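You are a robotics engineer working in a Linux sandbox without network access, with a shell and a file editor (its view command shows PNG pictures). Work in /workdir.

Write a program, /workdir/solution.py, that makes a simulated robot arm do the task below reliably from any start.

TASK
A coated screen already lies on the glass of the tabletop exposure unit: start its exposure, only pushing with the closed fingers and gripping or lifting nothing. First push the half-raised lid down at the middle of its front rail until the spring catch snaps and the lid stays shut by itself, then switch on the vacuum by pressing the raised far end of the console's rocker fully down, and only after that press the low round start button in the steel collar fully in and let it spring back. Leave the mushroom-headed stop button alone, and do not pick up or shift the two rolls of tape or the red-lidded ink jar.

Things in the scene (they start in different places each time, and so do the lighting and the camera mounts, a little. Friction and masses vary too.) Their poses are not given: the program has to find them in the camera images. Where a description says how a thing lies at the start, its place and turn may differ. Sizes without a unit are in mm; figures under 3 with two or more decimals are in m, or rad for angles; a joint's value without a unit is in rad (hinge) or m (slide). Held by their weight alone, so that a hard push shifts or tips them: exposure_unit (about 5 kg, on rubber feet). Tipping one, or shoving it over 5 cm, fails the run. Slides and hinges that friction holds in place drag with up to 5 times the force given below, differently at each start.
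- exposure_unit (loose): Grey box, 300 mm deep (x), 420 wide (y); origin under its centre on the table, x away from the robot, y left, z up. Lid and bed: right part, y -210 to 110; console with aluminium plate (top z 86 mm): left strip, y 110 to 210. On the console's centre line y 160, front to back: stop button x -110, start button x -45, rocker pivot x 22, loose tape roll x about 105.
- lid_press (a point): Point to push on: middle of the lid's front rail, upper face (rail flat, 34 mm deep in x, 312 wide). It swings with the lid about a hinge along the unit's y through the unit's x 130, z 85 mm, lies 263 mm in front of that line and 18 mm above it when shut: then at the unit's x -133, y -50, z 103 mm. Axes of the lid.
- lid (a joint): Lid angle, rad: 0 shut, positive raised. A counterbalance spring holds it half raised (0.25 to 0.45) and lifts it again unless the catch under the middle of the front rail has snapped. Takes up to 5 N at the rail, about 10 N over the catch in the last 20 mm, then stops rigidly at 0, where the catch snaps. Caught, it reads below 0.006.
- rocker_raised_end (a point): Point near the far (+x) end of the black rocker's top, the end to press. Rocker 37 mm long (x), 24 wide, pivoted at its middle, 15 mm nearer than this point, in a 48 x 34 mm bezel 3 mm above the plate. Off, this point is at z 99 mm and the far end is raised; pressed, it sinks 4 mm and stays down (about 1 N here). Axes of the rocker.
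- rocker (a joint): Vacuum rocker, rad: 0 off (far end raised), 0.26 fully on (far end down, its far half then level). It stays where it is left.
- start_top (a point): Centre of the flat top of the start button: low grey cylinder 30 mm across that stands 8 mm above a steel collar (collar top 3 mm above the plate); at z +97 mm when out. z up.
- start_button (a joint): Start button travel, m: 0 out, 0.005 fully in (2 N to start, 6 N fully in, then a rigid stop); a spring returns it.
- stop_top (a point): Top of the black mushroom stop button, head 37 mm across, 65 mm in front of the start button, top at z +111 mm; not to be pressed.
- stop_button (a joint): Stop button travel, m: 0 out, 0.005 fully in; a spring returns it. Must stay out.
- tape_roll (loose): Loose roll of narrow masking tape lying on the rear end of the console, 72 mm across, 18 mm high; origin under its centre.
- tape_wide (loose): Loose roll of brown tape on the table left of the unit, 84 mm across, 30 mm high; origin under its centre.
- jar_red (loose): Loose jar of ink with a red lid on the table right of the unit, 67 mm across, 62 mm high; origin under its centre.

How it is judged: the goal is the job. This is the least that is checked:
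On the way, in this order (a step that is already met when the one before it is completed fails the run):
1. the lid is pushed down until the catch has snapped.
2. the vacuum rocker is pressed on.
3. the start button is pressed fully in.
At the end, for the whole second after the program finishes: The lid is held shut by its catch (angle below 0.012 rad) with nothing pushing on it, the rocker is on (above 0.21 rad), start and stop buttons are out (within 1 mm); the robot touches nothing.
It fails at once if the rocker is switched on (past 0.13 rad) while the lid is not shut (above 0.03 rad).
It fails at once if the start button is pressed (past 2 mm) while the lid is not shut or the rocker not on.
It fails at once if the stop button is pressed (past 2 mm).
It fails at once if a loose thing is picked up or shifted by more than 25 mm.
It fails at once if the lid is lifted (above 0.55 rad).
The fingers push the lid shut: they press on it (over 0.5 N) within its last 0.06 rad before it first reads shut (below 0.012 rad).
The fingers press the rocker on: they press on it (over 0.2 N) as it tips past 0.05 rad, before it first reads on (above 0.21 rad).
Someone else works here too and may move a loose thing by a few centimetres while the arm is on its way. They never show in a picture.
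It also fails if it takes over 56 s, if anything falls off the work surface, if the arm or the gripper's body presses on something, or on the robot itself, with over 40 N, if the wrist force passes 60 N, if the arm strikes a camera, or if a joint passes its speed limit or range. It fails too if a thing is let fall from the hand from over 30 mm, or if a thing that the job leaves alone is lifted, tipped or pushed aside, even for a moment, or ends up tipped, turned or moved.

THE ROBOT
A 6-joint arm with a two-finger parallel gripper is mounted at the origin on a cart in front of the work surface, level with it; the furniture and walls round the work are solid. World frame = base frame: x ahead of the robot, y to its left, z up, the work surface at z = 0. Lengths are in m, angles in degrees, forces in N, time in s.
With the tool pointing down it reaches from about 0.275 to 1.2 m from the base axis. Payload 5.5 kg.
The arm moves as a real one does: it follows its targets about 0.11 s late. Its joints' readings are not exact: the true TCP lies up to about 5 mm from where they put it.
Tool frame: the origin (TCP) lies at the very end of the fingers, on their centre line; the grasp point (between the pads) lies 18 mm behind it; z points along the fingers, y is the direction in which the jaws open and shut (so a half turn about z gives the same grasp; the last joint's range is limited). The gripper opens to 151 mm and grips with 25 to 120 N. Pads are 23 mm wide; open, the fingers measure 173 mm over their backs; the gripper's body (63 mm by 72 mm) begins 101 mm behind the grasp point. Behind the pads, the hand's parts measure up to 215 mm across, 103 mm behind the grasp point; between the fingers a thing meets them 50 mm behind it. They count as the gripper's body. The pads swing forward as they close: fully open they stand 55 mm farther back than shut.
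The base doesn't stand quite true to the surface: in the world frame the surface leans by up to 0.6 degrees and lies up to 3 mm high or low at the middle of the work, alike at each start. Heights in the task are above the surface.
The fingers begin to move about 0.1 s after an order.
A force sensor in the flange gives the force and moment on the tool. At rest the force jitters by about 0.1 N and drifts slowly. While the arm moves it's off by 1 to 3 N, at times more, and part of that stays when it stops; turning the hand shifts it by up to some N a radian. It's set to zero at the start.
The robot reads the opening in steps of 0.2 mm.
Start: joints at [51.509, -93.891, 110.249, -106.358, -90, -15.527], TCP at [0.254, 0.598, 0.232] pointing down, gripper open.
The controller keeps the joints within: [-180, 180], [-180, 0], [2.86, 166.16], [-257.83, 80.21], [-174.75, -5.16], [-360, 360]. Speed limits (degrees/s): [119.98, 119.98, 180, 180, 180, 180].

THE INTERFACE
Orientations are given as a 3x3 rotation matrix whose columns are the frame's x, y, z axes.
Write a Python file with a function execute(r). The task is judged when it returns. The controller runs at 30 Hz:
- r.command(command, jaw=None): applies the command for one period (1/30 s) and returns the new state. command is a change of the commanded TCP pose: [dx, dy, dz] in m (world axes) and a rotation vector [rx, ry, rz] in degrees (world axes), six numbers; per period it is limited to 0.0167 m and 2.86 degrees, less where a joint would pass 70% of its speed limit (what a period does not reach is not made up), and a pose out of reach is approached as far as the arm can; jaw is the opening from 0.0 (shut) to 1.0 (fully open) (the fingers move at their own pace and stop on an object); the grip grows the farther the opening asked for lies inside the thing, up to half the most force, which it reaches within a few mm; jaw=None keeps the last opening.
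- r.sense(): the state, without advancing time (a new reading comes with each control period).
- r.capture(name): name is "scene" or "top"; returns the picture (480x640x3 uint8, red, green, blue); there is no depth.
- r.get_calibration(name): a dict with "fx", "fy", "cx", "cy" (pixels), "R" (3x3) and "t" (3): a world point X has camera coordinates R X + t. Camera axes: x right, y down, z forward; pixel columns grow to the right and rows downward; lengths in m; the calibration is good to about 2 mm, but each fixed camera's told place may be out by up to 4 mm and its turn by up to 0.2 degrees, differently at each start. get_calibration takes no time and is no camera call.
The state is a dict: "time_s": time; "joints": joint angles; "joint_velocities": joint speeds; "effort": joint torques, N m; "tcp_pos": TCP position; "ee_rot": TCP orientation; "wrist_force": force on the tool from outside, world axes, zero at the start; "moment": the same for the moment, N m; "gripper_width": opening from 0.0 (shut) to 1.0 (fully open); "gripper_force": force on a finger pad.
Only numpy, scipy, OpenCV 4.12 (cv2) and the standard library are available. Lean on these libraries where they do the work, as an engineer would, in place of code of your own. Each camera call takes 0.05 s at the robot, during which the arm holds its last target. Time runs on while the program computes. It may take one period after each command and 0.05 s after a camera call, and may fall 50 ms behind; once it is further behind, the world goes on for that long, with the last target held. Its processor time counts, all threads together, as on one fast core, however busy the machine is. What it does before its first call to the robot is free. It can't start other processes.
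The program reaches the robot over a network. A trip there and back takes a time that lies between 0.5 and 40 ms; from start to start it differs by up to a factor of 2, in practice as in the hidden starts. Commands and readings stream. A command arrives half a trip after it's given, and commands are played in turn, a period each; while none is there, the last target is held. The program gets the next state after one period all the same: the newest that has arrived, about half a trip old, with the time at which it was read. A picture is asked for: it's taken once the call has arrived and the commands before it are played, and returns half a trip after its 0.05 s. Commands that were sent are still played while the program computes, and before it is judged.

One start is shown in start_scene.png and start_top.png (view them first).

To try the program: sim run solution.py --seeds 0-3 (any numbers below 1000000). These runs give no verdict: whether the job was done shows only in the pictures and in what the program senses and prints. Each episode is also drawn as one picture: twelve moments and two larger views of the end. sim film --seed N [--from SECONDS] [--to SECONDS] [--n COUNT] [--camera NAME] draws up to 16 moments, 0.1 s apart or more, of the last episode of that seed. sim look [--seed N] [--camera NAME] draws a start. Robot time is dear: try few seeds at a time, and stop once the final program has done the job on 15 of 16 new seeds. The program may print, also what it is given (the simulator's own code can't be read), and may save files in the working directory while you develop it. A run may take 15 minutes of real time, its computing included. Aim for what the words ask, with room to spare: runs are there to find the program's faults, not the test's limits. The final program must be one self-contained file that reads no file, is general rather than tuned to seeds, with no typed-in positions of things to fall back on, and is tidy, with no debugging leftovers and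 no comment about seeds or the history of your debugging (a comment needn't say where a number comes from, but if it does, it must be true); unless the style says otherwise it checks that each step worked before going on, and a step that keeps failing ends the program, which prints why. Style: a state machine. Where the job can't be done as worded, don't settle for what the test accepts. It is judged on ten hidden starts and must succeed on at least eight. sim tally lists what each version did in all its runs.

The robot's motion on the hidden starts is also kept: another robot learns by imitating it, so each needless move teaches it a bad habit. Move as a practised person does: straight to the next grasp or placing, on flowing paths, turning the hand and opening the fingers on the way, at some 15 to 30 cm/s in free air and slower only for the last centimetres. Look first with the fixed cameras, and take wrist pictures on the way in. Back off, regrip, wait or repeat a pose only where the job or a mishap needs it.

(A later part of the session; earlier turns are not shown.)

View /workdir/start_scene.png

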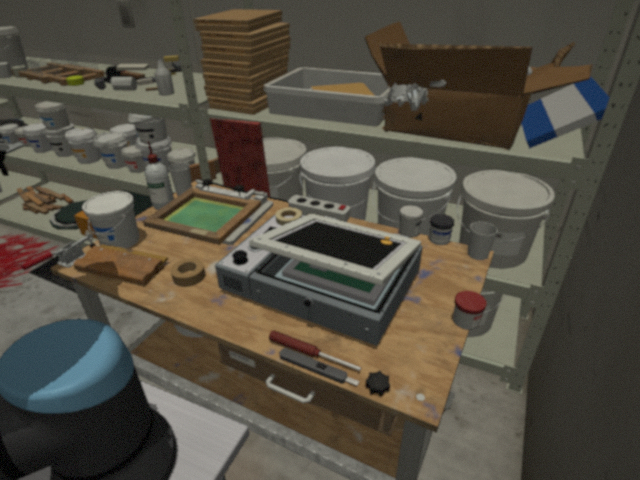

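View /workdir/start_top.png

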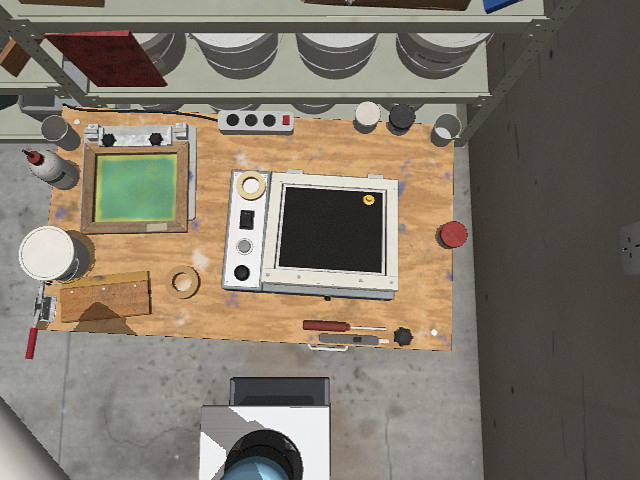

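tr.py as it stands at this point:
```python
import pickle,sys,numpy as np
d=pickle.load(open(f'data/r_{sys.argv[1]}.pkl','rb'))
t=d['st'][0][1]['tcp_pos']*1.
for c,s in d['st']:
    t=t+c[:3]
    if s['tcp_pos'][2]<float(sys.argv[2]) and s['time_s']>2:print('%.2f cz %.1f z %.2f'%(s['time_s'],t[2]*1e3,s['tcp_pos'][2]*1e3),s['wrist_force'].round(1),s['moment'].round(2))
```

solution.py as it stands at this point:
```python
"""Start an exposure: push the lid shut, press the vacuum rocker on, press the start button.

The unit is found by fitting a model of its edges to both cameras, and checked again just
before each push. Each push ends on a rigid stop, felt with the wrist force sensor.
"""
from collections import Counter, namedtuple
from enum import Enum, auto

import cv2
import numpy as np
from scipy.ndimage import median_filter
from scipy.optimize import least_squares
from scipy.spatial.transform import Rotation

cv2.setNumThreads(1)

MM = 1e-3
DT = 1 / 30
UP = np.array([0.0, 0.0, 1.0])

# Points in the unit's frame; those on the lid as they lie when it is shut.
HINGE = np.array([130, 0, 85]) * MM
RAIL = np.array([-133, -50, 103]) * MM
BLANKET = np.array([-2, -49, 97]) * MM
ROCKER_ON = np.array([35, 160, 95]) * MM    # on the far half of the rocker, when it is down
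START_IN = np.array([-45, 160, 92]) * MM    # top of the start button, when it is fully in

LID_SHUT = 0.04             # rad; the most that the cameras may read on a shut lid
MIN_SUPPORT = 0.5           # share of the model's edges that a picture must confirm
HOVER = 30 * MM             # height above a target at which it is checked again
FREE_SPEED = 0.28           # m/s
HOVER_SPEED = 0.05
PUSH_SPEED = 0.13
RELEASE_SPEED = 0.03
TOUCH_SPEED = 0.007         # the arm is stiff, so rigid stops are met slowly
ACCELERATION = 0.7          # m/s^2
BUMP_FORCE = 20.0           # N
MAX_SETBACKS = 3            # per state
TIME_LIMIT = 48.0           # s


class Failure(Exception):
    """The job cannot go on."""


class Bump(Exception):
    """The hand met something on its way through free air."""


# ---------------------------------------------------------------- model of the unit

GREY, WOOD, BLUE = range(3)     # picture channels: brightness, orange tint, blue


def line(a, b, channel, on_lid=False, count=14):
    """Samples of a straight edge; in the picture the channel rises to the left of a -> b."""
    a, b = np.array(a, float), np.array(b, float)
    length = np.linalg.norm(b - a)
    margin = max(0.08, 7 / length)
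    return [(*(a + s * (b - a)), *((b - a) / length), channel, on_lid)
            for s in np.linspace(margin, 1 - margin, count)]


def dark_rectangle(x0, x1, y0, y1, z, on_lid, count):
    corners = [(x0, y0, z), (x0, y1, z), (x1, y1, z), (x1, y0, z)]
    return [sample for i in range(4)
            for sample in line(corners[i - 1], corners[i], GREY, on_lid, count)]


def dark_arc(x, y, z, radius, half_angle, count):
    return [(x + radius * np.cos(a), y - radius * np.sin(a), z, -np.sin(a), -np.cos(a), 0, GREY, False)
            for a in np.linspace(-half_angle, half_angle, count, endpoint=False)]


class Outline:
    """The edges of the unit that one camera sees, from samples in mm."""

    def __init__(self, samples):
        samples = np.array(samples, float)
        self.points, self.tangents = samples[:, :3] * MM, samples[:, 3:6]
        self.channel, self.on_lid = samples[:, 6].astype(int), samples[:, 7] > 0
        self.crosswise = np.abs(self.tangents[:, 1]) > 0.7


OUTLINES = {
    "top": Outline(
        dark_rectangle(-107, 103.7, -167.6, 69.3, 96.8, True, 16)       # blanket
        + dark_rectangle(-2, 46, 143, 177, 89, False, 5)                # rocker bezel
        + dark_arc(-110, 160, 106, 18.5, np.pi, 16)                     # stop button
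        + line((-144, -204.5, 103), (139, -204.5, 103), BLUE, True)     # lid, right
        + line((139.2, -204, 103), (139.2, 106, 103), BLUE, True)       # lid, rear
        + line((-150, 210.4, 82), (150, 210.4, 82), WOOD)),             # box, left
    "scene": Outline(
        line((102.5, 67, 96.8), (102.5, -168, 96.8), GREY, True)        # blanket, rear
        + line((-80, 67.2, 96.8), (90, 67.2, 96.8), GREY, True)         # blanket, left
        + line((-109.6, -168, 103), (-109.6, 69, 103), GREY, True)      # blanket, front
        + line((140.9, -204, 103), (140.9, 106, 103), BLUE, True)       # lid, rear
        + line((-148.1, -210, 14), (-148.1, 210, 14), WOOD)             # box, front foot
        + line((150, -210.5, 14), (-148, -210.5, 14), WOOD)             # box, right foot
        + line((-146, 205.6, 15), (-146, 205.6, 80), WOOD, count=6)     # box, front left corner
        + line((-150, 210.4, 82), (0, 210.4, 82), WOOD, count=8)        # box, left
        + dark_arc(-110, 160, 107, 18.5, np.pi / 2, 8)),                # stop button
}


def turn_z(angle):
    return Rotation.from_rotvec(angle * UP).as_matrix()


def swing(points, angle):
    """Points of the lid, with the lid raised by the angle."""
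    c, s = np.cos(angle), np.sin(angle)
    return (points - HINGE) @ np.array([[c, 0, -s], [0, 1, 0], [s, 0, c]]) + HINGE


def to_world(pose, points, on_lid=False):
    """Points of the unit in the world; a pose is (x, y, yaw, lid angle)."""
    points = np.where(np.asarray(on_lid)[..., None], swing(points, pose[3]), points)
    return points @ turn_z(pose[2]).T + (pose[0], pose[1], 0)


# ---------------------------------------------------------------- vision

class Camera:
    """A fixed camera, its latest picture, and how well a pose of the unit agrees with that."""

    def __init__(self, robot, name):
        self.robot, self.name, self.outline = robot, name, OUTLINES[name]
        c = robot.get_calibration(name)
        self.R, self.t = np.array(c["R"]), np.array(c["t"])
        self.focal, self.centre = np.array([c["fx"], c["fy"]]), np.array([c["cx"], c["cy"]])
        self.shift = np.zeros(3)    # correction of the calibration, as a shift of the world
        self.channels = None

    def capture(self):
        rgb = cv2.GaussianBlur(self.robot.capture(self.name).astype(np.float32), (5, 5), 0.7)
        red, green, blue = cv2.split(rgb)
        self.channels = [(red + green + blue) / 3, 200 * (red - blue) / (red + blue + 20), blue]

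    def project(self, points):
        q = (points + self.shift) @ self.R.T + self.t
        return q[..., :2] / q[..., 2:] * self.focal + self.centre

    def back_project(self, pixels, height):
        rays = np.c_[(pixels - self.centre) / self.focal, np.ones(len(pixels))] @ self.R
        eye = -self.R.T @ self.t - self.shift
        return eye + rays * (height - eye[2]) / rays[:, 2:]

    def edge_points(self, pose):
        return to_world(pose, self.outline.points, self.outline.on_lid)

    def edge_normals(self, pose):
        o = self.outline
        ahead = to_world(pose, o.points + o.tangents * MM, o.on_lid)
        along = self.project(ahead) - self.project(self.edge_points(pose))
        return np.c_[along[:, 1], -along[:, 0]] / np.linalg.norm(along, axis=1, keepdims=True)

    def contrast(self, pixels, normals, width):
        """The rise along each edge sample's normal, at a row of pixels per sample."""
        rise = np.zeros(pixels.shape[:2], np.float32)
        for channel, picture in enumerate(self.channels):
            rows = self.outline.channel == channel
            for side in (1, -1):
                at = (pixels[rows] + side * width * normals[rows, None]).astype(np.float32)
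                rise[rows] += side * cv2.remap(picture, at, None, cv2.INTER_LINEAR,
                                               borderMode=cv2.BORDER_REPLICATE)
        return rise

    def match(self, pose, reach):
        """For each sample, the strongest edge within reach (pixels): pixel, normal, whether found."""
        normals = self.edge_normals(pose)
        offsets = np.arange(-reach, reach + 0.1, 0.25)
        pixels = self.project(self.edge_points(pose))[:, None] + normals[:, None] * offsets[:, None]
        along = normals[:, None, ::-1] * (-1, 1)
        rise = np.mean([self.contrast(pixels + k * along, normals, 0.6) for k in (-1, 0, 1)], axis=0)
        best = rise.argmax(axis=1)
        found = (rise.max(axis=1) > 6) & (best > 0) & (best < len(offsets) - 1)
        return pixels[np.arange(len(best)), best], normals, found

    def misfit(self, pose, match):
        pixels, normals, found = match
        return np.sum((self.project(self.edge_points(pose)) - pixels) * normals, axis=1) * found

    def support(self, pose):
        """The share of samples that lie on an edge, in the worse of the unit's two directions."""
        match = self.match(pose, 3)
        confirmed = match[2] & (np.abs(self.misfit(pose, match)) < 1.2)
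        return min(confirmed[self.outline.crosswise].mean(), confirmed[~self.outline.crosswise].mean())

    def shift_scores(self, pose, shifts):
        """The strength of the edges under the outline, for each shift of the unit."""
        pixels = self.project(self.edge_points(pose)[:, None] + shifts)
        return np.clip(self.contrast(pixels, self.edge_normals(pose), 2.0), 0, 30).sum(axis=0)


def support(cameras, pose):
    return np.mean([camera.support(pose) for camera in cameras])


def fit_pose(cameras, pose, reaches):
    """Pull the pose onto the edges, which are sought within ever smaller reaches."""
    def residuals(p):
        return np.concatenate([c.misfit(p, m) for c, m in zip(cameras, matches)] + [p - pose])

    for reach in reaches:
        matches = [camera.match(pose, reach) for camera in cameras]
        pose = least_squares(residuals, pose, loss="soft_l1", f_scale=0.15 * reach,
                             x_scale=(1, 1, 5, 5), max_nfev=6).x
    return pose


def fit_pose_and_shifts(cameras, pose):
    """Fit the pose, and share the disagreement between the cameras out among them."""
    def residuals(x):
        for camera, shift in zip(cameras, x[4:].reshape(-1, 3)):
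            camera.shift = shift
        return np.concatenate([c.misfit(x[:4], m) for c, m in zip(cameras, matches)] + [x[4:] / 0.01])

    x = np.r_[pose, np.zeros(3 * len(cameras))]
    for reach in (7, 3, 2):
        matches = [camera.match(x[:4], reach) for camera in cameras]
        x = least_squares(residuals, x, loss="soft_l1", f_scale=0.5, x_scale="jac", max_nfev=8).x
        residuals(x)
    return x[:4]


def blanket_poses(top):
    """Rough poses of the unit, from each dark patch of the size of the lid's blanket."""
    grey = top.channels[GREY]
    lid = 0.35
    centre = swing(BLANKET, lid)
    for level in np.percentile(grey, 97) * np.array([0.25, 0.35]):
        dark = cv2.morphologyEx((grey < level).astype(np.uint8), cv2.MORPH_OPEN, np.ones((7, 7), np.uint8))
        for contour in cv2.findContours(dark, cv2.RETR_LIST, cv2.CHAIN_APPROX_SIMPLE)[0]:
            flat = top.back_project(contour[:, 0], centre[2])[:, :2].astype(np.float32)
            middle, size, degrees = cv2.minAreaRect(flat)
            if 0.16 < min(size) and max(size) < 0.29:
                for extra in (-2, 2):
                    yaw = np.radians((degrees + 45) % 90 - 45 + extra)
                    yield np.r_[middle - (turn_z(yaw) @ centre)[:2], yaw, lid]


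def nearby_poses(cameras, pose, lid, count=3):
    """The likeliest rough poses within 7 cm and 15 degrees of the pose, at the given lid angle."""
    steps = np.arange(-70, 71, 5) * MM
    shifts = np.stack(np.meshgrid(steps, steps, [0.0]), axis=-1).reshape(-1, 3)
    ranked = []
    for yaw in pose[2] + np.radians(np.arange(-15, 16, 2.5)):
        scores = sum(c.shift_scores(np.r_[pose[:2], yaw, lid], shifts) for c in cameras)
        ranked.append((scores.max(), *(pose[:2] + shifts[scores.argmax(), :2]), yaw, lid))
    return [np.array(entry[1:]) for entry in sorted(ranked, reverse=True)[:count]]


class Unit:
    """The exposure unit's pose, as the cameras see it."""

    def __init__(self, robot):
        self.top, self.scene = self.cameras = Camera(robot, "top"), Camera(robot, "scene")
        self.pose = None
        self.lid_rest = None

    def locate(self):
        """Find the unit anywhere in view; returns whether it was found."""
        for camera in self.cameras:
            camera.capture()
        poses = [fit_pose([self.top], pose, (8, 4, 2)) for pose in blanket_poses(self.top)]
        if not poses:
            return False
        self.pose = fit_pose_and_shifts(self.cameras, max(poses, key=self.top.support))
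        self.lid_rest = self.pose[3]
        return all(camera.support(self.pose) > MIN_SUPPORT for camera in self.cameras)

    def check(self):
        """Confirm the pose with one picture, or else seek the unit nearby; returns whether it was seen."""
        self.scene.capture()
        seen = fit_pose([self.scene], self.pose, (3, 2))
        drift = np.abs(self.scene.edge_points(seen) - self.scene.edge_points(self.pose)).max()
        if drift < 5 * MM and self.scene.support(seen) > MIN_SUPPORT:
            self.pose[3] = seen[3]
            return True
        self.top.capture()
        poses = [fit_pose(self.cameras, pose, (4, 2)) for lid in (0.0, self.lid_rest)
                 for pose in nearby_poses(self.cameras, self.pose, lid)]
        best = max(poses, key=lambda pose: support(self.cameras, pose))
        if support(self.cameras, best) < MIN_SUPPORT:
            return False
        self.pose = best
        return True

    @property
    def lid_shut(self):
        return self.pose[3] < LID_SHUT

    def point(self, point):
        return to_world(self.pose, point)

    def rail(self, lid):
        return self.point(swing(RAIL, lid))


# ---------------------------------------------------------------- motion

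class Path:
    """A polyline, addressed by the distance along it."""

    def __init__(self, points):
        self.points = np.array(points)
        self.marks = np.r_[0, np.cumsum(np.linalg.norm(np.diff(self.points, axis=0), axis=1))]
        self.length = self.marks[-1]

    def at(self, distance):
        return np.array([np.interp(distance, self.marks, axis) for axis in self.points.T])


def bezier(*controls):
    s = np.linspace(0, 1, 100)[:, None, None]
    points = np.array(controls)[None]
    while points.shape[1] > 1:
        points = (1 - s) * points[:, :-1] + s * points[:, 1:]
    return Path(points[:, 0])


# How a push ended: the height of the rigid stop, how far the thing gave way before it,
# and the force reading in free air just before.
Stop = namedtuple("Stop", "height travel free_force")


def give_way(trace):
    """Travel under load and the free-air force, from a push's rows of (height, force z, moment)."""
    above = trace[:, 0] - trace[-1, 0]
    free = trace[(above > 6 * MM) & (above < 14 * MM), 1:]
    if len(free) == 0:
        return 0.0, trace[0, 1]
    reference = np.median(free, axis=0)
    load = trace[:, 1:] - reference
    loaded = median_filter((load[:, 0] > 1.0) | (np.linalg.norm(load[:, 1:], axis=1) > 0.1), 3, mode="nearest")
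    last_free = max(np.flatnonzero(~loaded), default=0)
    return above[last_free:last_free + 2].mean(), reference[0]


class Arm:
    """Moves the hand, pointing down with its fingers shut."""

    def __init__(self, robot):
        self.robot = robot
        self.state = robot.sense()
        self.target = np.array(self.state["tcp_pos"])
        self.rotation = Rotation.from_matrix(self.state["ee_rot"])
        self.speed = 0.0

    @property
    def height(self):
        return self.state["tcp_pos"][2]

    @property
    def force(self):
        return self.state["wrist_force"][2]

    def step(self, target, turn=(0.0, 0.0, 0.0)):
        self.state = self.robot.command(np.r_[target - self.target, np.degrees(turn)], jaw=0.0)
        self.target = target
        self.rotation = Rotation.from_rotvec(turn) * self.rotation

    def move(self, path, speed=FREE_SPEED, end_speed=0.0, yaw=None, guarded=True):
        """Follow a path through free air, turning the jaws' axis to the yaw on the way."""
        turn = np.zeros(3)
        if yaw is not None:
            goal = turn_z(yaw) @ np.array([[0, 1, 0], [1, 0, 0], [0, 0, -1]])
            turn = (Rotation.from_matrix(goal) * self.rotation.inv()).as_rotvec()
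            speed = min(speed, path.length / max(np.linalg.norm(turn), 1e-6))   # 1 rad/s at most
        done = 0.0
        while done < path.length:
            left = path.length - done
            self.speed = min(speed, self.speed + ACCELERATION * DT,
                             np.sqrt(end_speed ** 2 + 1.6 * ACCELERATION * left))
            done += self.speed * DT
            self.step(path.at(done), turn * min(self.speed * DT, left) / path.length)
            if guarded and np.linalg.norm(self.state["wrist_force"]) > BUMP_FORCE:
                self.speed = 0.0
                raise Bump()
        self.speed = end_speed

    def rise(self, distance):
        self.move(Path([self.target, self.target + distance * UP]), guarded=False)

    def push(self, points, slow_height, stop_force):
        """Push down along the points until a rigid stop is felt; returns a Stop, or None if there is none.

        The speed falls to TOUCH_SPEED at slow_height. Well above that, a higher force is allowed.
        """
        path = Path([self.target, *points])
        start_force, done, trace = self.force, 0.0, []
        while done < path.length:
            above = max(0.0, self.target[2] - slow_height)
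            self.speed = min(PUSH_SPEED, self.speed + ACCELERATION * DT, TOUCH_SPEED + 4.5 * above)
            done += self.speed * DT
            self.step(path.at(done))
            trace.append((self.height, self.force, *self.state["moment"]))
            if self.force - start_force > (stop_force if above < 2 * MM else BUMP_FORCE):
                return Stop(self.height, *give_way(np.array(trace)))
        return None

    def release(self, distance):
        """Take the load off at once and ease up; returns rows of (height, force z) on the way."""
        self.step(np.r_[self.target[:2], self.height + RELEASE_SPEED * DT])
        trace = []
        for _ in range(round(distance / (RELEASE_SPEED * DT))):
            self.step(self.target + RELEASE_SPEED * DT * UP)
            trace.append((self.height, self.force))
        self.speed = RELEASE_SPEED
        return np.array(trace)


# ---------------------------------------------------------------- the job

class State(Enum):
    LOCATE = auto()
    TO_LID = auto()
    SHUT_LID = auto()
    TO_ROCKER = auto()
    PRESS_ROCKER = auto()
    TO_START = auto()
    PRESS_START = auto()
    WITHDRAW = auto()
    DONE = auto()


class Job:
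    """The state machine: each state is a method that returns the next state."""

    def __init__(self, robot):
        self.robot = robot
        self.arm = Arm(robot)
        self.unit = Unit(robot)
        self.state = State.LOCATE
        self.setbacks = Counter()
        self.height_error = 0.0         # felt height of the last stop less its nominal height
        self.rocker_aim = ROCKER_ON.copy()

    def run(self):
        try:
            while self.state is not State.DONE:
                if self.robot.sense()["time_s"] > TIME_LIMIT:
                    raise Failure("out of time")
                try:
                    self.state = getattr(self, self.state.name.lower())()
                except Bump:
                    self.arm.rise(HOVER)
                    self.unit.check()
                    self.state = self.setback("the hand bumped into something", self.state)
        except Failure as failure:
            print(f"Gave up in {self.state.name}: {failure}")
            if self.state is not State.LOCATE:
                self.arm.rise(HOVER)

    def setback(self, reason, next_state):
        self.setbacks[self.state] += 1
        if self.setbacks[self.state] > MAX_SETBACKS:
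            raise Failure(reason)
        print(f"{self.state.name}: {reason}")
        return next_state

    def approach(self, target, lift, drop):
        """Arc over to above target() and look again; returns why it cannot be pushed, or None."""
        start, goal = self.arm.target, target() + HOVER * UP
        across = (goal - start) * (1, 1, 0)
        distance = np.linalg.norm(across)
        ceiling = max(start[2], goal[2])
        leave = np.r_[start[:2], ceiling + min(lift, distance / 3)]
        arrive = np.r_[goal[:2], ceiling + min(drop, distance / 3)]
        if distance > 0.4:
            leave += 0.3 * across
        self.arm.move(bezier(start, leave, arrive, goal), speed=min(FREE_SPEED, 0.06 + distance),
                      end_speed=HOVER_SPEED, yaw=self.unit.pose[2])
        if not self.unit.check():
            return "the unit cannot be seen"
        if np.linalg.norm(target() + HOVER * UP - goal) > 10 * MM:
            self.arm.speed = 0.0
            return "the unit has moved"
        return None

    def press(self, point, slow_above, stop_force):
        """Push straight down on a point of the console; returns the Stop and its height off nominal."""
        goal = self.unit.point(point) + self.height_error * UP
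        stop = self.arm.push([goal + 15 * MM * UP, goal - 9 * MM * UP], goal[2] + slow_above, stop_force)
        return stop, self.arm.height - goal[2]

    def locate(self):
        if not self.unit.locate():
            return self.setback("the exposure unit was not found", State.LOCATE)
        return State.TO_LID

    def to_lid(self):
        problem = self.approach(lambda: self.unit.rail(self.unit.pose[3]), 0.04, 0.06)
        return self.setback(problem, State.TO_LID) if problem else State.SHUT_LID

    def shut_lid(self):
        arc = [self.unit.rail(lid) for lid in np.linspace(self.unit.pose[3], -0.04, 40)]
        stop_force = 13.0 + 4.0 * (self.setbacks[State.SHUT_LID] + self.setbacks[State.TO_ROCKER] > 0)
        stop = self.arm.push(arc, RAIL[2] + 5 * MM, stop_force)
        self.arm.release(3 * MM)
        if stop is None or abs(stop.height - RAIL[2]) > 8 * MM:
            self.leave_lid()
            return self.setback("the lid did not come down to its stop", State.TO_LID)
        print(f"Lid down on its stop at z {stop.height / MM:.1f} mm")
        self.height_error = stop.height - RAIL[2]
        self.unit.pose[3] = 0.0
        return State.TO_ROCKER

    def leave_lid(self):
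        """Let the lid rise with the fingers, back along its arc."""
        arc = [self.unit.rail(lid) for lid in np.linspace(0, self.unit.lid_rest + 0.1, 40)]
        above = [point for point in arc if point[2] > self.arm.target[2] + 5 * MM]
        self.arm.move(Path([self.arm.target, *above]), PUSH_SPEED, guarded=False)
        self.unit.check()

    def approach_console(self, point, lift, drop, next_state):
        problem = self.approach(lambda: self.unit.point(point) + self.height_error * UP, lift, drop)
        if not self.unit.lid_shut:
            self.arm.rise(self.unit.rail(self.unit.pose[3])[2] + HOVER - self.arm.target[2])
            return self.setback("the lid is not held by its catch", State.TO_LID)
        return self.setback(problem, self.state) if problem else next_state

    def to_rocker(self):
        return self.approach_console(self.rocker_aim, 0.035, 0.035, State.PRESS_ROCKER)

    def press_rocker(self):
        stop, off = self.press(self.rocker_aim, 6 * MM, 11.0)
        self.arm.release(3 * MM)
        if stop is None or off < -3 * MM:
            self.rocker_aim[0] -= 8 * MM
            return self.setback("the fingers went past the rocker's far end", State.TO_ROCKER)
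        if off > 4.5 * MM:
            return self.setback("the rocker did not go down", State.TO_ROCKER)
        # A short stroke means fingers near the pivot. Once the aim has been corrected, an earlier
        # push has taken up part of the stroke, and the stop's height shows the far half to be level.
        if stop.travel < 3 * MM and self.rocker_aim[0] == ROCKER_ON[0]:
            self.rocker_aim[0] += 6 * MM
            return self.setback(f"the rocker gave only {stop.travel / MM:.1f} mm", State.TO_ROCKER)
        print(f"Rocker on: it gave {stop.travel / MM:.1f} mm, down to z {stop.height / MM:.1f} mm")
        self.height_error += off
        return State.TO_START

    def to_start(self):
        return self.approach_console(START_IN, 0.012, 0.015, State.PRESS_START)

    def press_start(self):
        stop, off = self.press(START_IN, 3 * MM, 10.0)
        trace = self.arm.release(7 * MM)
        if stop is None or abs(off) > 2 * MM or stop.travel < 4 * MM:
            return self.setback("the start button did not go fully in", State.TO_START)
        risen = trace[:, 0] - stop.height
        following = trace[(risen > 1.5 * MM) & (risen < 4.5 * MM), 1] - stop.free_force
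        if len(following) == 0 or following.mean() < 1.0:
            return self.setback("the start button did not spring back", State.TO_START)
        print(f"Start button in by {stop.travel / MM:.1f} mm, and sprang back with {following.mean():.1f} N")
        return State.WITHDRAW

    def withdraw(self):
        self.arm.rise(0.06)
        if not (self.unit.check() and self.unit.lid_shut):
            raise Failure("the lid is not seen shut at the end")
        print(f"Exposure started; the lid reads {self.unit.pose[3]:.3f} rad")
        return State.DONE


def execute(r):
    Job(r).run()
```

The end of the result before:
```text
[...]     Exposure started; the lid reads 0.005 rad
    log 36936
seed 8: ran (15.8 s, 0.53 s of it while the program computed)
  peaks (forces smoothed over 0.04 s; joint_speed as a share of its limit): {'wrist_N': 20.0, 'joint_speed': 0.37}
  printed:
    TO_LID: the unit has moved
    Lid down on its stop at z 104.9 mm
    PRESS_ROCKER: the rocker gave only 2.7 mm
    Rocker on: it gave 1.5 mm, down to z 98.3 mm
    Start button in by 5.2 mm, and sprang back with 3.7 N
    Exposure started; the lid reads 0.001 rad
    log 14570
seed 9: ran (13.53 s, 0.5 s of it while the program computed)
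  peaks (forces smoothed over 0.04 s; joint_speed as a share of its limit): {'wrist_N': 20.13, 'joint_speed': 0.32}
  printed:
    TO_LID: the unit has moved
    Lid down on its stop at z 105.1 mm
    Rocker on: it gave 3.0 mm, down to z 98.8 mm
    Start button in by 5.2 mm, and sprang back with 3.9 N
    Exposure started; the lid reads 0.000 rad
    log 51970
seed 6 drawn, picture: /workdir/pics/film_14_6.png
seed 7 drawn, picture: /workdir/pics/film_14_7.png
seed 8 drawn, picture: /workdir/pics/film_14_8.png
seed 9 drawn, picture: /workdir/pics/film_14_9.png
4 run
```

```bash
cd /workdir; cat > an.py <<'E'
import pickle,sys,numpy as np
for key in sys.argv[1:]:
    d=pickle.load(open(f'data/r_{key}.pkl','rb'));z=np.array([s['tcp_pos'][2] for c,s in d['st']])*1e3;F=np.array([s['wrist_force'][2] for c,s in d['st']])
    out=[]
    for i in range(1,len(z)):
        if F[i]>10>=F[i-1] and z[i]<101:
            zs=np.interp(10,F[i-1:i+1],z[i-1:i+1]);j=i
            while F[j]>1.5:j-=1
            # unloaded heights, 25 N/mm of compliance is not in the joint readings
            out.append((round(z[j:j+2].mean(),2),round(zs,2),round(np.median(F[j+1:i]),1)))
    lvl=out[-1][1]+3.0
    print(key,' | '.join('touch %.2f stop %.2f F %.1f'%(a-lvl,b-lvl,f) for a,b,f in out))
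E
python3 an.py 40705 47488 12092 73920 34814 83645 99044 36936 14570 51970
```

```text
40705 touch 4.51 stop -0.03 F 4.4 | touch 2.04 stop -3.00 F 4.1
47488 touch 4.53 stop -0.19 F 4.9 | touch 2.31 stop -3.00 F 3.7
12092 touch 4.48 stop -0.15 F 2.9 | touch 2.18 stop -3.00 F 4.3
73920 touch 0.13 stop -0.18 F 5.4 | touch 2.05 stop -3.00 F 4.1
34814 touch 3.92 stop 0.29 F 5.4 | touch 2.42 stop -3.00 F 3.9
83645 touch 4.51 stop -0.08 F 3.6 | touch 2.31 stop -3.00 F 4.2
99044 touch 3.10 stop 0.73 F 5.4 | touch 1.47 stop -0.15 F 3.5 | touch 2.05 stop -3.00 F 4.2
36936 touch 2.55 stop 0.90 F 3.6 | touch 1.85 stop 0.30 F 2.3 | touch 2.48 stop -3.00 F 4.2
14570 touch 3.45 stop 0.79 F 6.3 | touch 1.36 stop -0.05 F 4.1 | touch 2.14 stop -3.00 F 3.9
51970 touch 3.49 stop 0.58 F 2.5 | touch 2.16 stop -3.00 F 3.8
```

```bash
cd /workdir; python3 - <<'E'
s=open('solution.py').read()
s=s.replace("""ROCKER_ON = np.array([35, 160, 95]) * MM    # on the far half of the rocker, when it is down
""","""ROCKER_ON = np.array([40, 160, 95]) * MM    # far end of the rocker when down; the fingertips clear its near half
""")
a=s.index("        if stop is None or off < -3 * MM:");b=s.index('        print(f"Rocker on')
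s=s[:a]+'''        if stop is None or off < -3 * MM:
            return self.aim_again(-7 * MM, "the fingers went past the rocker's far end", tipped=True)
        if off > 4.5 * MM:
            return self.aim_again(-5 * MM, "the fingers were stopped above the rocker", tipped=False)
        # A short stroke means that the fingers also met the near half. After a push that may have
        # tipped the rocker, less stroke is left, and the stop's height shows the far half to be level.
        if stop.travel < 4 * MM and not self.rocker_tipped:
            return self.aim_again(7 * MM, f"the rocker gave only {stop.travel / MM:.1f} mm", tipped=True)
'''+s[b:]
s=s.replace('''    def to_start(self):''','''    def aim_again(self, correction, reason, tipped):
        self.rocker_aim[0] += correction
        self.rocker_tipped |= tipped
        return self.setback(reason, State.TO_ROCKER)

    def to_start(self):''')
s=s.replace("ROCKER_ON.copy()\n","ROCKER_ON.copy()\n        self.rocker_tipped = False\n")
s=s.replace("""        stop_force = 13.0 + 4.0 * (self.setbacks[State.SHUT_LID] + self.setbacks[State.TO_ROCKER] > 0)
        stop = self.arm.push(arc, RAIL[2] + 5 * MM, stop_force)
""","""        stop = self.arm.push(arc, RAIL[2] + 5 * MM, self.lid_force)
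        self.lid_force = 18.0           # any further try pushes harder
""").replace("        self.rocker_aim = ROCKER","        self.lid_force = 13.0\n        self.rocker_aim = ROCKER")
open('solution.py','w').write(s)
E
python3 - <<'E'
import pickle,numpy as np
d=pickle.load(open('/workdir/data/r_83645.pkl','rb'));S=[s for c,s in d['st']]
P=np.array([s['tcp_pos'] for s in S]);T=np.array([s['time_s'] for s in S]);F=np.array([s['wrist_force'] for s in S])
for i in range(3,len(S),4):print('%.2f'%T[i],(P[i]*1e3).round(),'v %.0f'%(1e3*np.linalg.norm(P[i]-P[i-1])/(T[i]-T[i-1])),'F %.1f'%np.linalg.norm(F[i]),'w %.2f'%S[i]['gripper_width'])
E
python3 tr.py 73920 .104 | head -32
```

```text
0.34 [254. 598. 232.] v 21 F 1.3 w 0.99
0.47 [256. 589. 234.] v 104 F 2.0 w 0.89
0.61 [262. 568. 237.] v 197 F 1.3 w 0.75
0.74 [270. 536. 241.] v 269 F 0.7 w 0.57
0.88 [280. 501. 246.] v 280 F 1.7 w 0.43
1.01 [290. 465. 249.] v 280 F 2.8 w 0.29
1.14 [299. 429. 253.] v 279 F 2.3 w 0.15
1.27 [309. 393. 256.] v 280 F 0.7 w 0.01
1.41 [318. 357. 259.] v 280 F 1.6 w 0.00
1.54 [328. 321. 261.] v 279 F 0.9 w 0.00
1.68 [338. 285. 263.] v 280 F 0.7 w 0.00
1.81 [347. 249. 265.] v 280 F 1.3 w -0.00
1.94 [357. 213. 266.] v 279 F 0.7 w -0.00
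2.08 [366. 177. 267.] v 280 F 1.3 w -0.00
2.21 [376. 141. 268.] v 280 F 1.6 w 0.00
2.34 [386. 105. 268.] v 280 F 1.7 w -0.00
2.48 [395.  69. 268.] v 280 F 1.8 w 0.00
2.61 [405.  33. 267.] v 280 F 1.0 w 0.00
2.74 [415.  -3. 265.] v 279 F 0.7 w 0.00
2.88 [424. -39. 263.] v 280 F 1.6 w 0.00
3.01 [434. -75. 260.] v 280 F 2.0 w 0.00
3.14 [ 443. -111.  255.] v 280 F 3.0 w -0.00
3.27 [ 453. -146.  248.] v 267 F 3.0 w 0.00
3.41 [ 460. -173.  237.] v 199 F 3.2 w 0.00
3.61 [ 464. -189.  219.] v 90 F 2.3 w -0.00
3.74 [ 464. -190.  213.] v 77 F 2.1 w 0.00
3.88 [ 464. -190.  197.] v 127 F 1.2 w 0.00
4.01 [ 461. -190.  181.] v 129 F 2.2 w 0.00
4.14 [ 456. -191.  164.] v 129 F 4.1 w 0.00
4.28 [ 451. -191.  148.] v 130 F 4.2 w 0.00
4.41 [ 448. -191.  131.] v 118 F 3.5 w -0.00
4.54 [ 446. -192.  120.] v 70 F 2.9 w -0.00
4.67 [ 445. -192.  114.] v 34 F 8.4 w -0.00
4.81 [ 445. -192.  110.] v 20 F 4.5 w -0.00
4.94 [ 445. -192.  109.] v 10 F 4.4 w -0.00
5.08 [ 445. -192.  108.] v 7 F 3.5 w -0.00
5.21 [ 444. -192.  107.] v 7 F 2.6 w -0.00
5.34 [ 444. -192.  106.] v 7 F 4.4 w 0.00
5.47 [ 444. -192.  105.] v 7 F 4.3 w 0.00
5.61 [ 444. -192.  105.] v 10 F 1.6 w 0.00
5.74 [ 444. -192.  108.] v 35 F 1.8 w -0.00
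5.88 [ 446. -188.  118.] v 109 F 4.2 w -0.00
6.01 [ 456. -174.  131.] v 201 F 4.2 w -0.00
6.14 [ 474. -148.  141.] v 270 F 1.8 w 0.00
6.28 [ 494. -117.  147.] v 280 F 2.3 w 0.00
6.41 [514. -86. 150.] v 280 F 2.1 w -0.00
6.54 [535. -55. 151.] v 279 F 1.9 w -0.00
6.67 [555. -24. 149.] v 280 F 1.4 w 0.00
6.81 [574.   4. 144.] v 233 F 1.4 w 0.00
6.94 [587.  24. 137.] v 155 F 1.0 w 0.00
7.13 [592.  32. 126.] v 36 F 2.5 w 0.00
7.27 [592.  33. 117.] v 76 F 2.0 w 0.00
7.40 [592.  33. 109.] v 45 F 2.3 w 0.00
7.53 [592.  33. 105.] v 23 F 1.6 w 0.00
7.67 [592.  33. 103.] v 12 F 1.9 w 0.00
7.80 [592.  33. 102.] v 6 F 3.4 w -0.00
7.93 [592.  33. 102.] v 6 F 3.1 w 0.00
8.07 [593.  33. 101.] v 6 F 3.9 w 0.00
8.20 [593.  33. 100.] v 7 F 4.1 w 0.00
8.33 [593.  33.  99.] v 7 F 4.3 w 0.00
8.47 [593.  33.  98.] v 7 F 5.2 w 0.00
8.60 [593.  33.  98.] v 12 F 1.4 w 0.00
8.73 [592.  33. 102.] v 36 F 1.6 w 0.00
8.87 [589.  32. 111.] v 106 F 1.4 w 0.00
9.00 [577.  31. 123.] v 135 F 1.9 w 0.00
9.13 [560.  30. 130.] v 139 F 1.5 w -0.00
9.27 [542.  28. 133.] v 140 F 1.7 w 0.00
9.40 [524.  26. 132.] v 132 F 1.6 w -0.00
9.60 [513.  25. 125.] v 28 F 2.9 w 0.00
9.73 [513.  25. 115.] v 85 F 1.2 w 0.00
9.87 [512.  25. 106.] v 52 F 1.7 w 0.00
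10.00 [512.  25. 101.] v 27 F 1.8 w 0.00
10.13 [512.  25.  99.] v 14 F 3.6 w 0.00
10.27 [512.  25.  98.] v 8 F 4.7 w 0.00
10.40 [512.  25.  97.] v 7 F 5.7 w 0.00
10.53 [512.  25.  96.] v 7 F 6.2 w 0.00
10.67 [512.  25.  95.] v 7 F 9.4 w 0.00
10.80 [513.  25.  95.] v 10 F 7.4 w 0.00
10.93 [512.  25.  98.] v 29 F 4.6 w 0.00
11.07 [512.  25. 103.] v 35 F 1.3 w 0.00
11.20 [512.  25. 113.] v 110 F 2.0 w 0.00
11.33 [512.  25. 134.] v 177 F 1.9 w -0.00
11.47 [513.  25. 154.] v 118 F 2.5 w 0.00
7.47 cz 102.7 z 103.76 [-0.3  0.2 -0.3] [-0.03  0.   -0.01]
7.50 cz 102.4 z 103.37 [ 0.  -0.1 -0.3] [-0.02  0.01 -0.  ]
7.53 cz 102.2 z 103.04 [ 0.1 -0.2 -0.4] [-0.03  0.01 -0.01]
7.57 cz 102.0 z 102.76 [-0.1 -0.1 -0.5] [-0.04  0.02 -0.  ]
7.60 cz 101.7 z 102.50 [-0.2 -0.2  0. ] [-0.03  0.01  0.  ]
7.63 cz 101.5 z 102.28 [0.1 0.  0.9] [-0.02 -0.02  0.01]
7.67 cz 101.3 z 102.10 [-0.  -0.1  1.3] [-0.04 -0.08 -0.  ]
7.70 cz 101.0 z 101.91 [ 0.2 -0.2  1.4] [-0.06 -0.16 -0.02]
7.73 cz 100.8 z 101.72 [ 0.6 -0.3  1.6] [-0.07 -0.26 -0.  ]
7.77 cz 100.6 z 101.52 [ 0.7 -0.2  1.5] [-0.09 -0.37 -0.01]
7.80 cz 100.3 z 101.31 [ 0.9 -0.6  1.5] [-0.11 -0.47 -0.01]
7.83 cz 100.1 z 101.12 [ 1.3 -0.4  1.6] [-0.13 -0.58  0.  ]
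7.87 cz 99.9 z 100.92 [ 1.5 -0.5  1.9] [-0.15 -0.68 -0.02]
7.90 cz 99.6 z 100.71 [ 1.5 -0.5  2.1] [-0.18 -0.78  0.  ]
7.93 cz 99.4 z 100.52 [ 2.  -0.4  2.1] [-0.19 -0.9  -0.  ]
7.97 cz 99.2 z 100.32 [ 2.  -0.4  1.9] [-0.2  -0.88 -0.01]
8.00 cz 98.9 z 100.09 [ 1.8 -0.4  1.9] [-0.21 -0.86  0.  ]
8.03 cz 98.7 z 99.86 [ 1.8 -0.7  2. ] [-0.21 -0.83 -0.  ]
8.07 cz 98.5 z 99.59 [ 1.2 -0.4  1.6] [-0.16 -0.55  0.01]
8.10 cz 98.2 z 99.32 [ 0.9 -0.4  1.4] [-0.16 -0.5  -0.02]
8.13 cz 98.0 z 99.07 [ 1.  -0.8  1.6] [-0.17 -0.58 -0.01]
8.17 cz 97.8 z 98.84 [ 1.1 -0.5  1.2] [-0.17 -0.56 -0.  ]
8.20 cz 97.5 z 98.59 [ 0.8 -0.6  1.3] [-0.17 -0.51 -0.  ]
8.23 cz 97.3 z 98.36 [ 1.1 -0.4  1.4] [-0.17 -0.56 -0.  ]
8.27 cz 97.1 z 98.13 [ 1.3 -0.4  1.5] [-0.18 -0.62 -0.  ]
8.30 cz 96.8 z 97.90 [ 0.8 -0.3  3.6] [-0.13 -0.48 -0.  ]
8.33 cz 96.6 z 97.76 [-0.5 -0.1  7.2] [ 0.07  0.24 -0.  ]
8.37 cz 96.4 z 97.66 [-3.1  0.3 11.9] [0.29 1.19 0.01]
8.40 cz 98.7 z 97.60 [-5.   0.7 15.7] [0.47 1.99 0.01]
8.43 cz 99.7 z 97.67 [-3.8  0.6 12.2] [0.42 1.62 0.03]
8.47 cz 100.7 z 98.04 [ 0.2 -0.3  0.1] [-0.08 -0.13 -0.  ]
8.50 cz 101.7 z 98.61 [-0.4 -0.1 -0.8] [-0.02  0.04 -0.01]
```

```bash
cd /workdir; sim run solution.py --seeds 100-105 | grep -v drawn
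```

```text
seed 100: ran (13.17 s)
  peaks (forces smoothed over 0.04 s; joint_speed as a share of its limit): {'wrist_N': 18.37, 'joint_speed': 0.33}
  printed:
    Lid down on its stop at z 104.3 mm
    Rocker on: it gave 4.8 mm, down to z 97.6 mm
    Start button in by 5.1 mm, and sprang back with 3.7 N
    Exposure started; the lid reads 0.001 rad
seed 101: ran (12.75 s)
  peaks (forces smoothed over 0.04 s; joint_speed as a share of its limit): {'wrist_N': 20.62, 'joint_speed': 0.33}
  printed:
    Lid down on its stop at z 104.6 mm
    Rocker on: it gave 4.8 mm, down to z 97.8 mm
    Start button in by 5.1 mm, and sprang back with 2.4 N
    Exposure started; the lid reads 0.001 rad
seed 102: ran (13.02 s)
  peaks (forces smoothed over 0.04 s; joint_speed as a share of its limit): {'wrist_N': 21.0, 'joint_speed': 0.36}
  printed:
    Lid down on its stop at z 104.3 mm
    Rocker on: it gave 4.8 mm, down to z 97.7 mm
    Start button in by 5.1 mm, and sprang back with 4.0 N
    Exposure started; the lid reads 0.003 rad
seed 103: ran (12.79 s)
  peaks (forces smoothed over 0.04 s; joint_speed as a share of its limit): {'wrist_N': 21.86, 'joint_speed': 0.35}
  printed:
    Lid down on its stop at z 104.5 mm
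    Rocker on: it gave 4.8 mm, down to z 97.9 mm
    Start button in by 5.4 mm, and sprang back with 3.4 N
    Exposure started; the lid reads 0.002 rad
seed 104: ran (12.66 s)
  peaks (forces smoothed over 0.04 s; joint_speed as a share of its limit): {'wrist_N': 20.9, 'joint_speed': 0.35}
  printed:
    Lid down on its stop at z 105.0 mm
    Rocker on: it gave 4.8 mm, down to z 97.7 mm
    Start button in by 5.3 mm, and sprang back with 3.8 N
    Exposure started; the lid reads 0.006 rad
seed 105: ran (12.67 s)
  peaks (forces smoothed over 0.04 s; joint_speed as a share of its limit): {'wrist_N': 18.83, 'joint_speed': 0.37}
  printed:
    Lid down on its stop at z 104.7 mm
    Rocker on: it gave 4.9 mm, down to z 97.9 mm
    Start button in by 5.1 mm, and sprang back with 3.2 N
    Exposure started; the lid reads -0.001 rad
6 run
```

```bash
cd /workdir; sim run solution.py --seeds 106-110 | grep -v drawn;  sim run solution.py --seeds 111-115; sim tally
```

```text
seed 106: ran (12.62 s)
  peaks (forces smoothed over 0.04 s; joint_speed as a share of its limit): {'wrist_N': 20.64, 'joint_speed': 0.33}
  printed:
    Lid down on its stop at z 105.0 mm
    Rocker on: it gave 4.7 mm, down to z 98.3 mm
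    Start button in by 5.2 mm, and sprang back with 3.8 N
    Exposure started; the lid reads 0.003 rad
seed 107: ran (12.52 s)
  peaks (forces smoothed over 0.04 s; joint_speed as a share of its limit): {'wrist_N': 20.16, 'joint_speed': 0.34}
  printed:
    Lid down on its stop at z 105.0 mm
    Rocker on: it gave 4.8 mm, down to z 97.9 mm
    Start button in by 5.2 mm, and sprang back with 3.7 N
    Exposure started; the lid reads 0.001 rad
seed 108: ran (12.94 s)
  peaks (forces smoothed over 0.04 s; joint_speed as a share of its limit): {'wrist_N': 20.58, 'joint_speed': 0.35}
  printed:
    Lid down on its stop at z 104.3 mm
    Rocker on: it gave 4.9 mm, down to z 97.8 mm
    Start button in by 5.3 mm, and sprang back with 3.6 N
    Exposure started; the lid reads 0.004 rad
seed 109: ran (12.74 s)
  peaks (forces smoothed over 0.04 s; joint_speed as a share of its limit): {'wrist_N': 22.37, 'joint_speed': 0.32}
  printed:
    Lid down on its stop at z 105.0 mm
    Rocker on: it gave 4.7 mm, down to z 98.2 mm
    Start button in by 5.1 mm, and sprang back with 3.4 N
    Exposure started; the lid reads 0.001 rad
seed 110: ran (12.77 s)
  peaks (forces smoothed over 0.04 s; joint_speed as a share of its limit): {'wrist_N': 17.2, 'joint_speed': 0.34}
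  printed:
    Lid down on its stop at z 104.7 mm
    Rocker on: it gave 4.9 mm, down to z 97.7 mm
    Start button in by 5.1 mm, and sprang back with 3.3 N
    Exposure started; the lid reads 0.001 rad
5 run
seed 111: ran (12.94 s)
  peaks (forces smoothed over 0.04 s; joint_speed as a share of its limit): {'wrist_N': 19.91, 'joint_speed': 0.36}
  printed:
    Lid down on its stop at z 104.1 mm
    Rocker on: it gave 4.9 mm, down to z 97.7 mm
    Start button in by 5.2 mm, and sprang back with 3.0 N
    Exposure started; the lid reads -0.001 rad
seed 112: ran (12.52 s)
  peaks (forces smoothed over 0.04 s; joint_speed as a share of its limit): {'wrist_N': 19.67, 'joint_speed': 0.33}
  printed:
    Lid down on its stop at z 105.0 mm
    Rocker on: it gave 5.1 mm, down to z 98.1 mm
    Start button in by 5.2 mm, and sprang back with 3.7 N
    Exposure started; the lid reads 0.001 rad
seed 113: ran (12.71 s)
  peaks (forces smoothed over 0.04 s; joint_speed as a share of its limit): {'wrist_N': 19.77, 'joint_speed': 0.34}
  printed:
    Lid down on its stop at z 104.8 mm
    Rocker on: it gave 4.7 mm, down to z 98.2 mm
    Start button in by 5.2 mm, and sprang back with 3.6 N
    Exposure started; the lid reads -0.002 rad
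seed 114: ran (13.22 s)
  peaks (forces smoothed over 0.04 s; joint_speed as a share of its limit): {'wrist_N': 18.2, 'joint_speed': 0.33}
  printed:
    Lid down on its stop at z 104.1 mm
    Rocker on: it gave 4.9 mm, down to z 97.7 mm
    Start button in by 5.5 mm, and sprang back with 4.0 N
    Exposure started; the lid reads 0.002 rad
seed 115: ran (12.98 s)
  peaks (forces smoothed over 0.04 s; joint_speed as a share of its limit): {'wrist_N': 20.37, 'joint_speed': 0.33}
  printed:
    Lid down on its stop at z 104.3 mm
    Rocker on: it gave 4.9 mm, down to z 97.8 mm
    Start button in by 5.3 mm, and sprang back with 3.4 N
    Exposure started; the lid reads 0.003 rad
seed 111 drawn, picture: /workdir/pics/film_30_111.png
seed 112 drawn, picture: /workdir/pics/film_30_112.png
seed 113 drawn, picture: /workdir/pics/film_30_113.png
seed 114 drawn, picture: /workdir/pics/film_30_114.png
seed 115 drawn, picture: /workdir/pics/film_30_115.png
5 run
version 1, grab.py: 4 runs, on seeds 0-3; peak wrist force 0 N, highest fall 0 mm, largest shift of a thing to be left alone 0 mm
version 2, dev_run.py: 2 runs, on seeds 0-1; peak wrist force 36 N, highest fall 0 mm, largest shift of a thing to be left alone 0 mm
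version 3, dev_run.py: 4 runs, on seeds 2-5; peak wrist force 21 N, highest fall 0 mm, largest shift of a thing to be left alone 0 mm
version 4, dev_run.py: 4 runs, on seeds 6-9; peak wrist force 22 N, highest fall 0 mm, largest shift of a thing to be left alone 0 mm
version 5, solution.py as it stands: 16 runs, on seeds 100-115; peak wrist force 22 N, highest fall 0 mm, largest shift of a thing to be left alone 0 mm
```

```bash
cd /workdir; python3 - <<'E'
import cv2,glob,numpy as np
T=[]
for s in range(100,116):
    im=cv2.imread(glob.glob(f'pics/film_*_{s}.png')[0])
    a=im[60:200,40:260];b=im[450+60:450+200,940:1160]
    T.append(cv2.resize(np.hstack([a,b]),None,fx=1.15,fy=1.15,interpolation=cv2.INTER_CUBIC))
cv2.imwrite('/tmp/a.png',np.vstack([np.hstack(T[i:i+4]) for i in range(0,16,4)]))
E
grep -n -i "seed\|debug\|open(" solution.py; awk 'length>120' solution.py
```

View /tmp/a.png

View /workdir/pics/film_30_114.png

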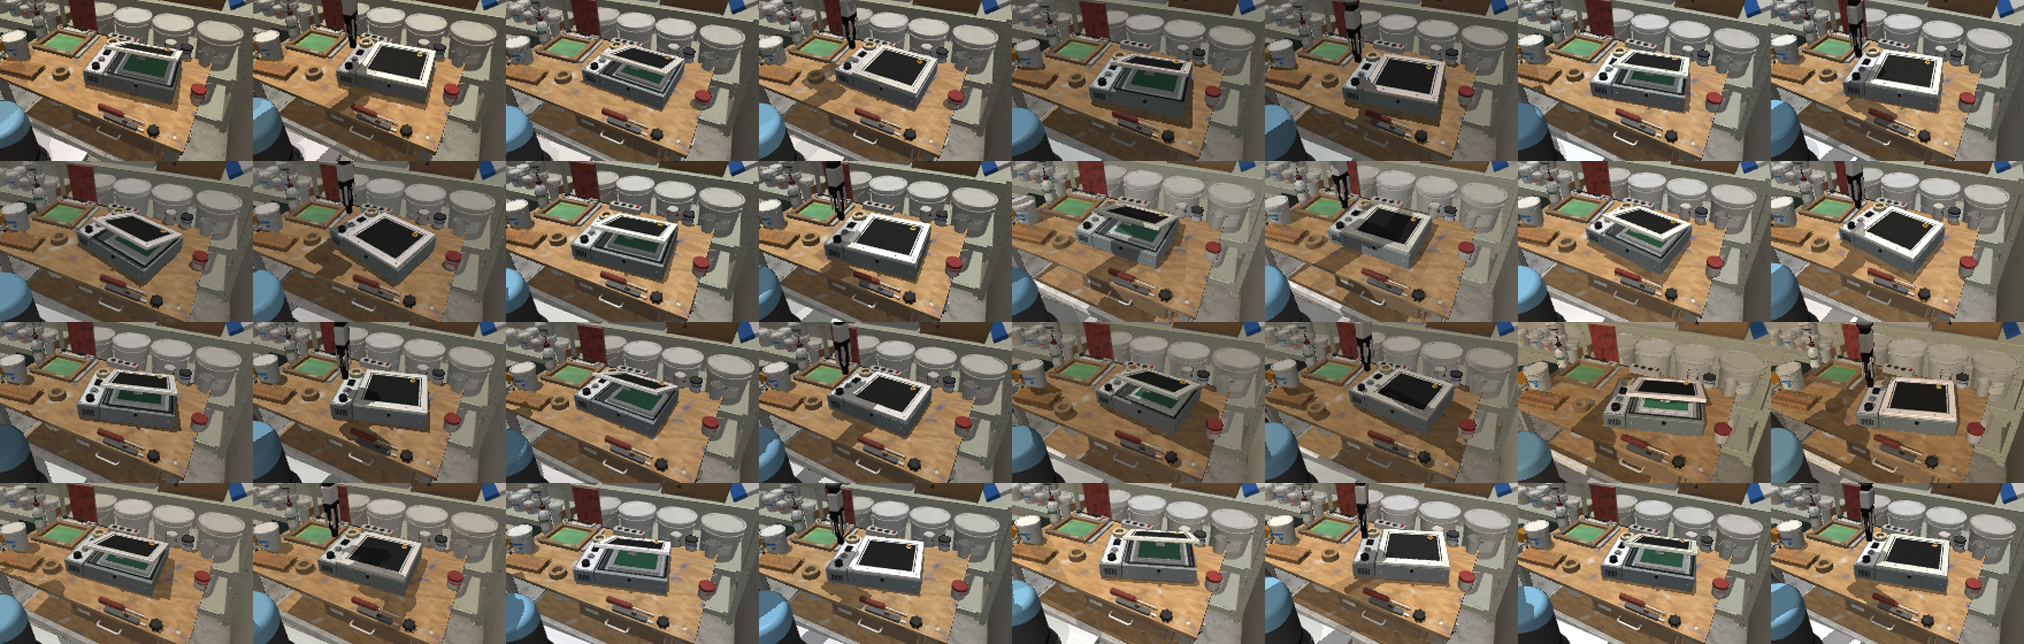

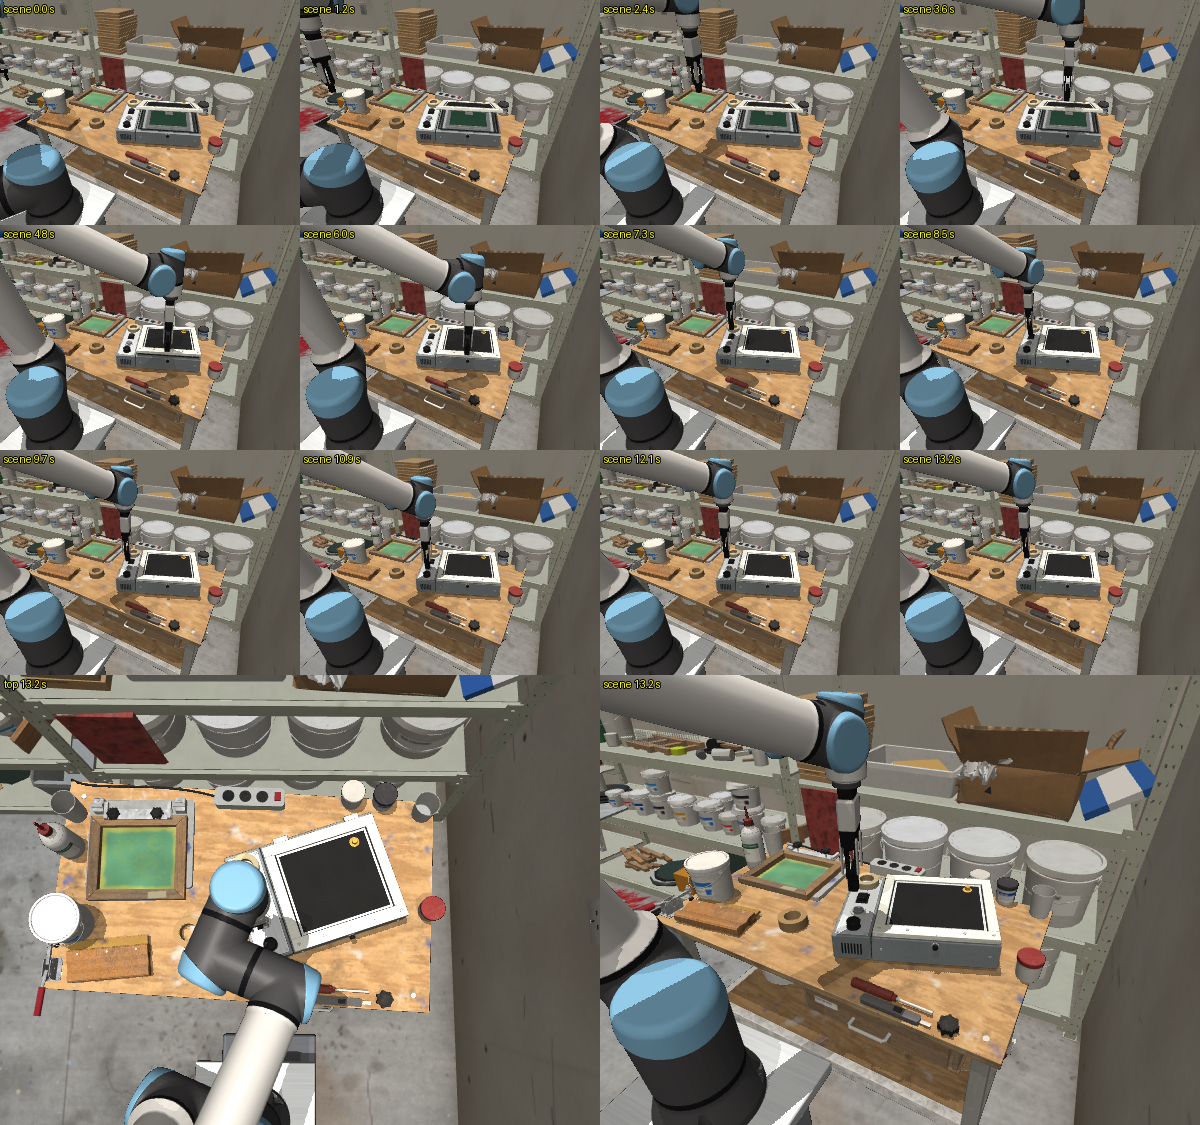

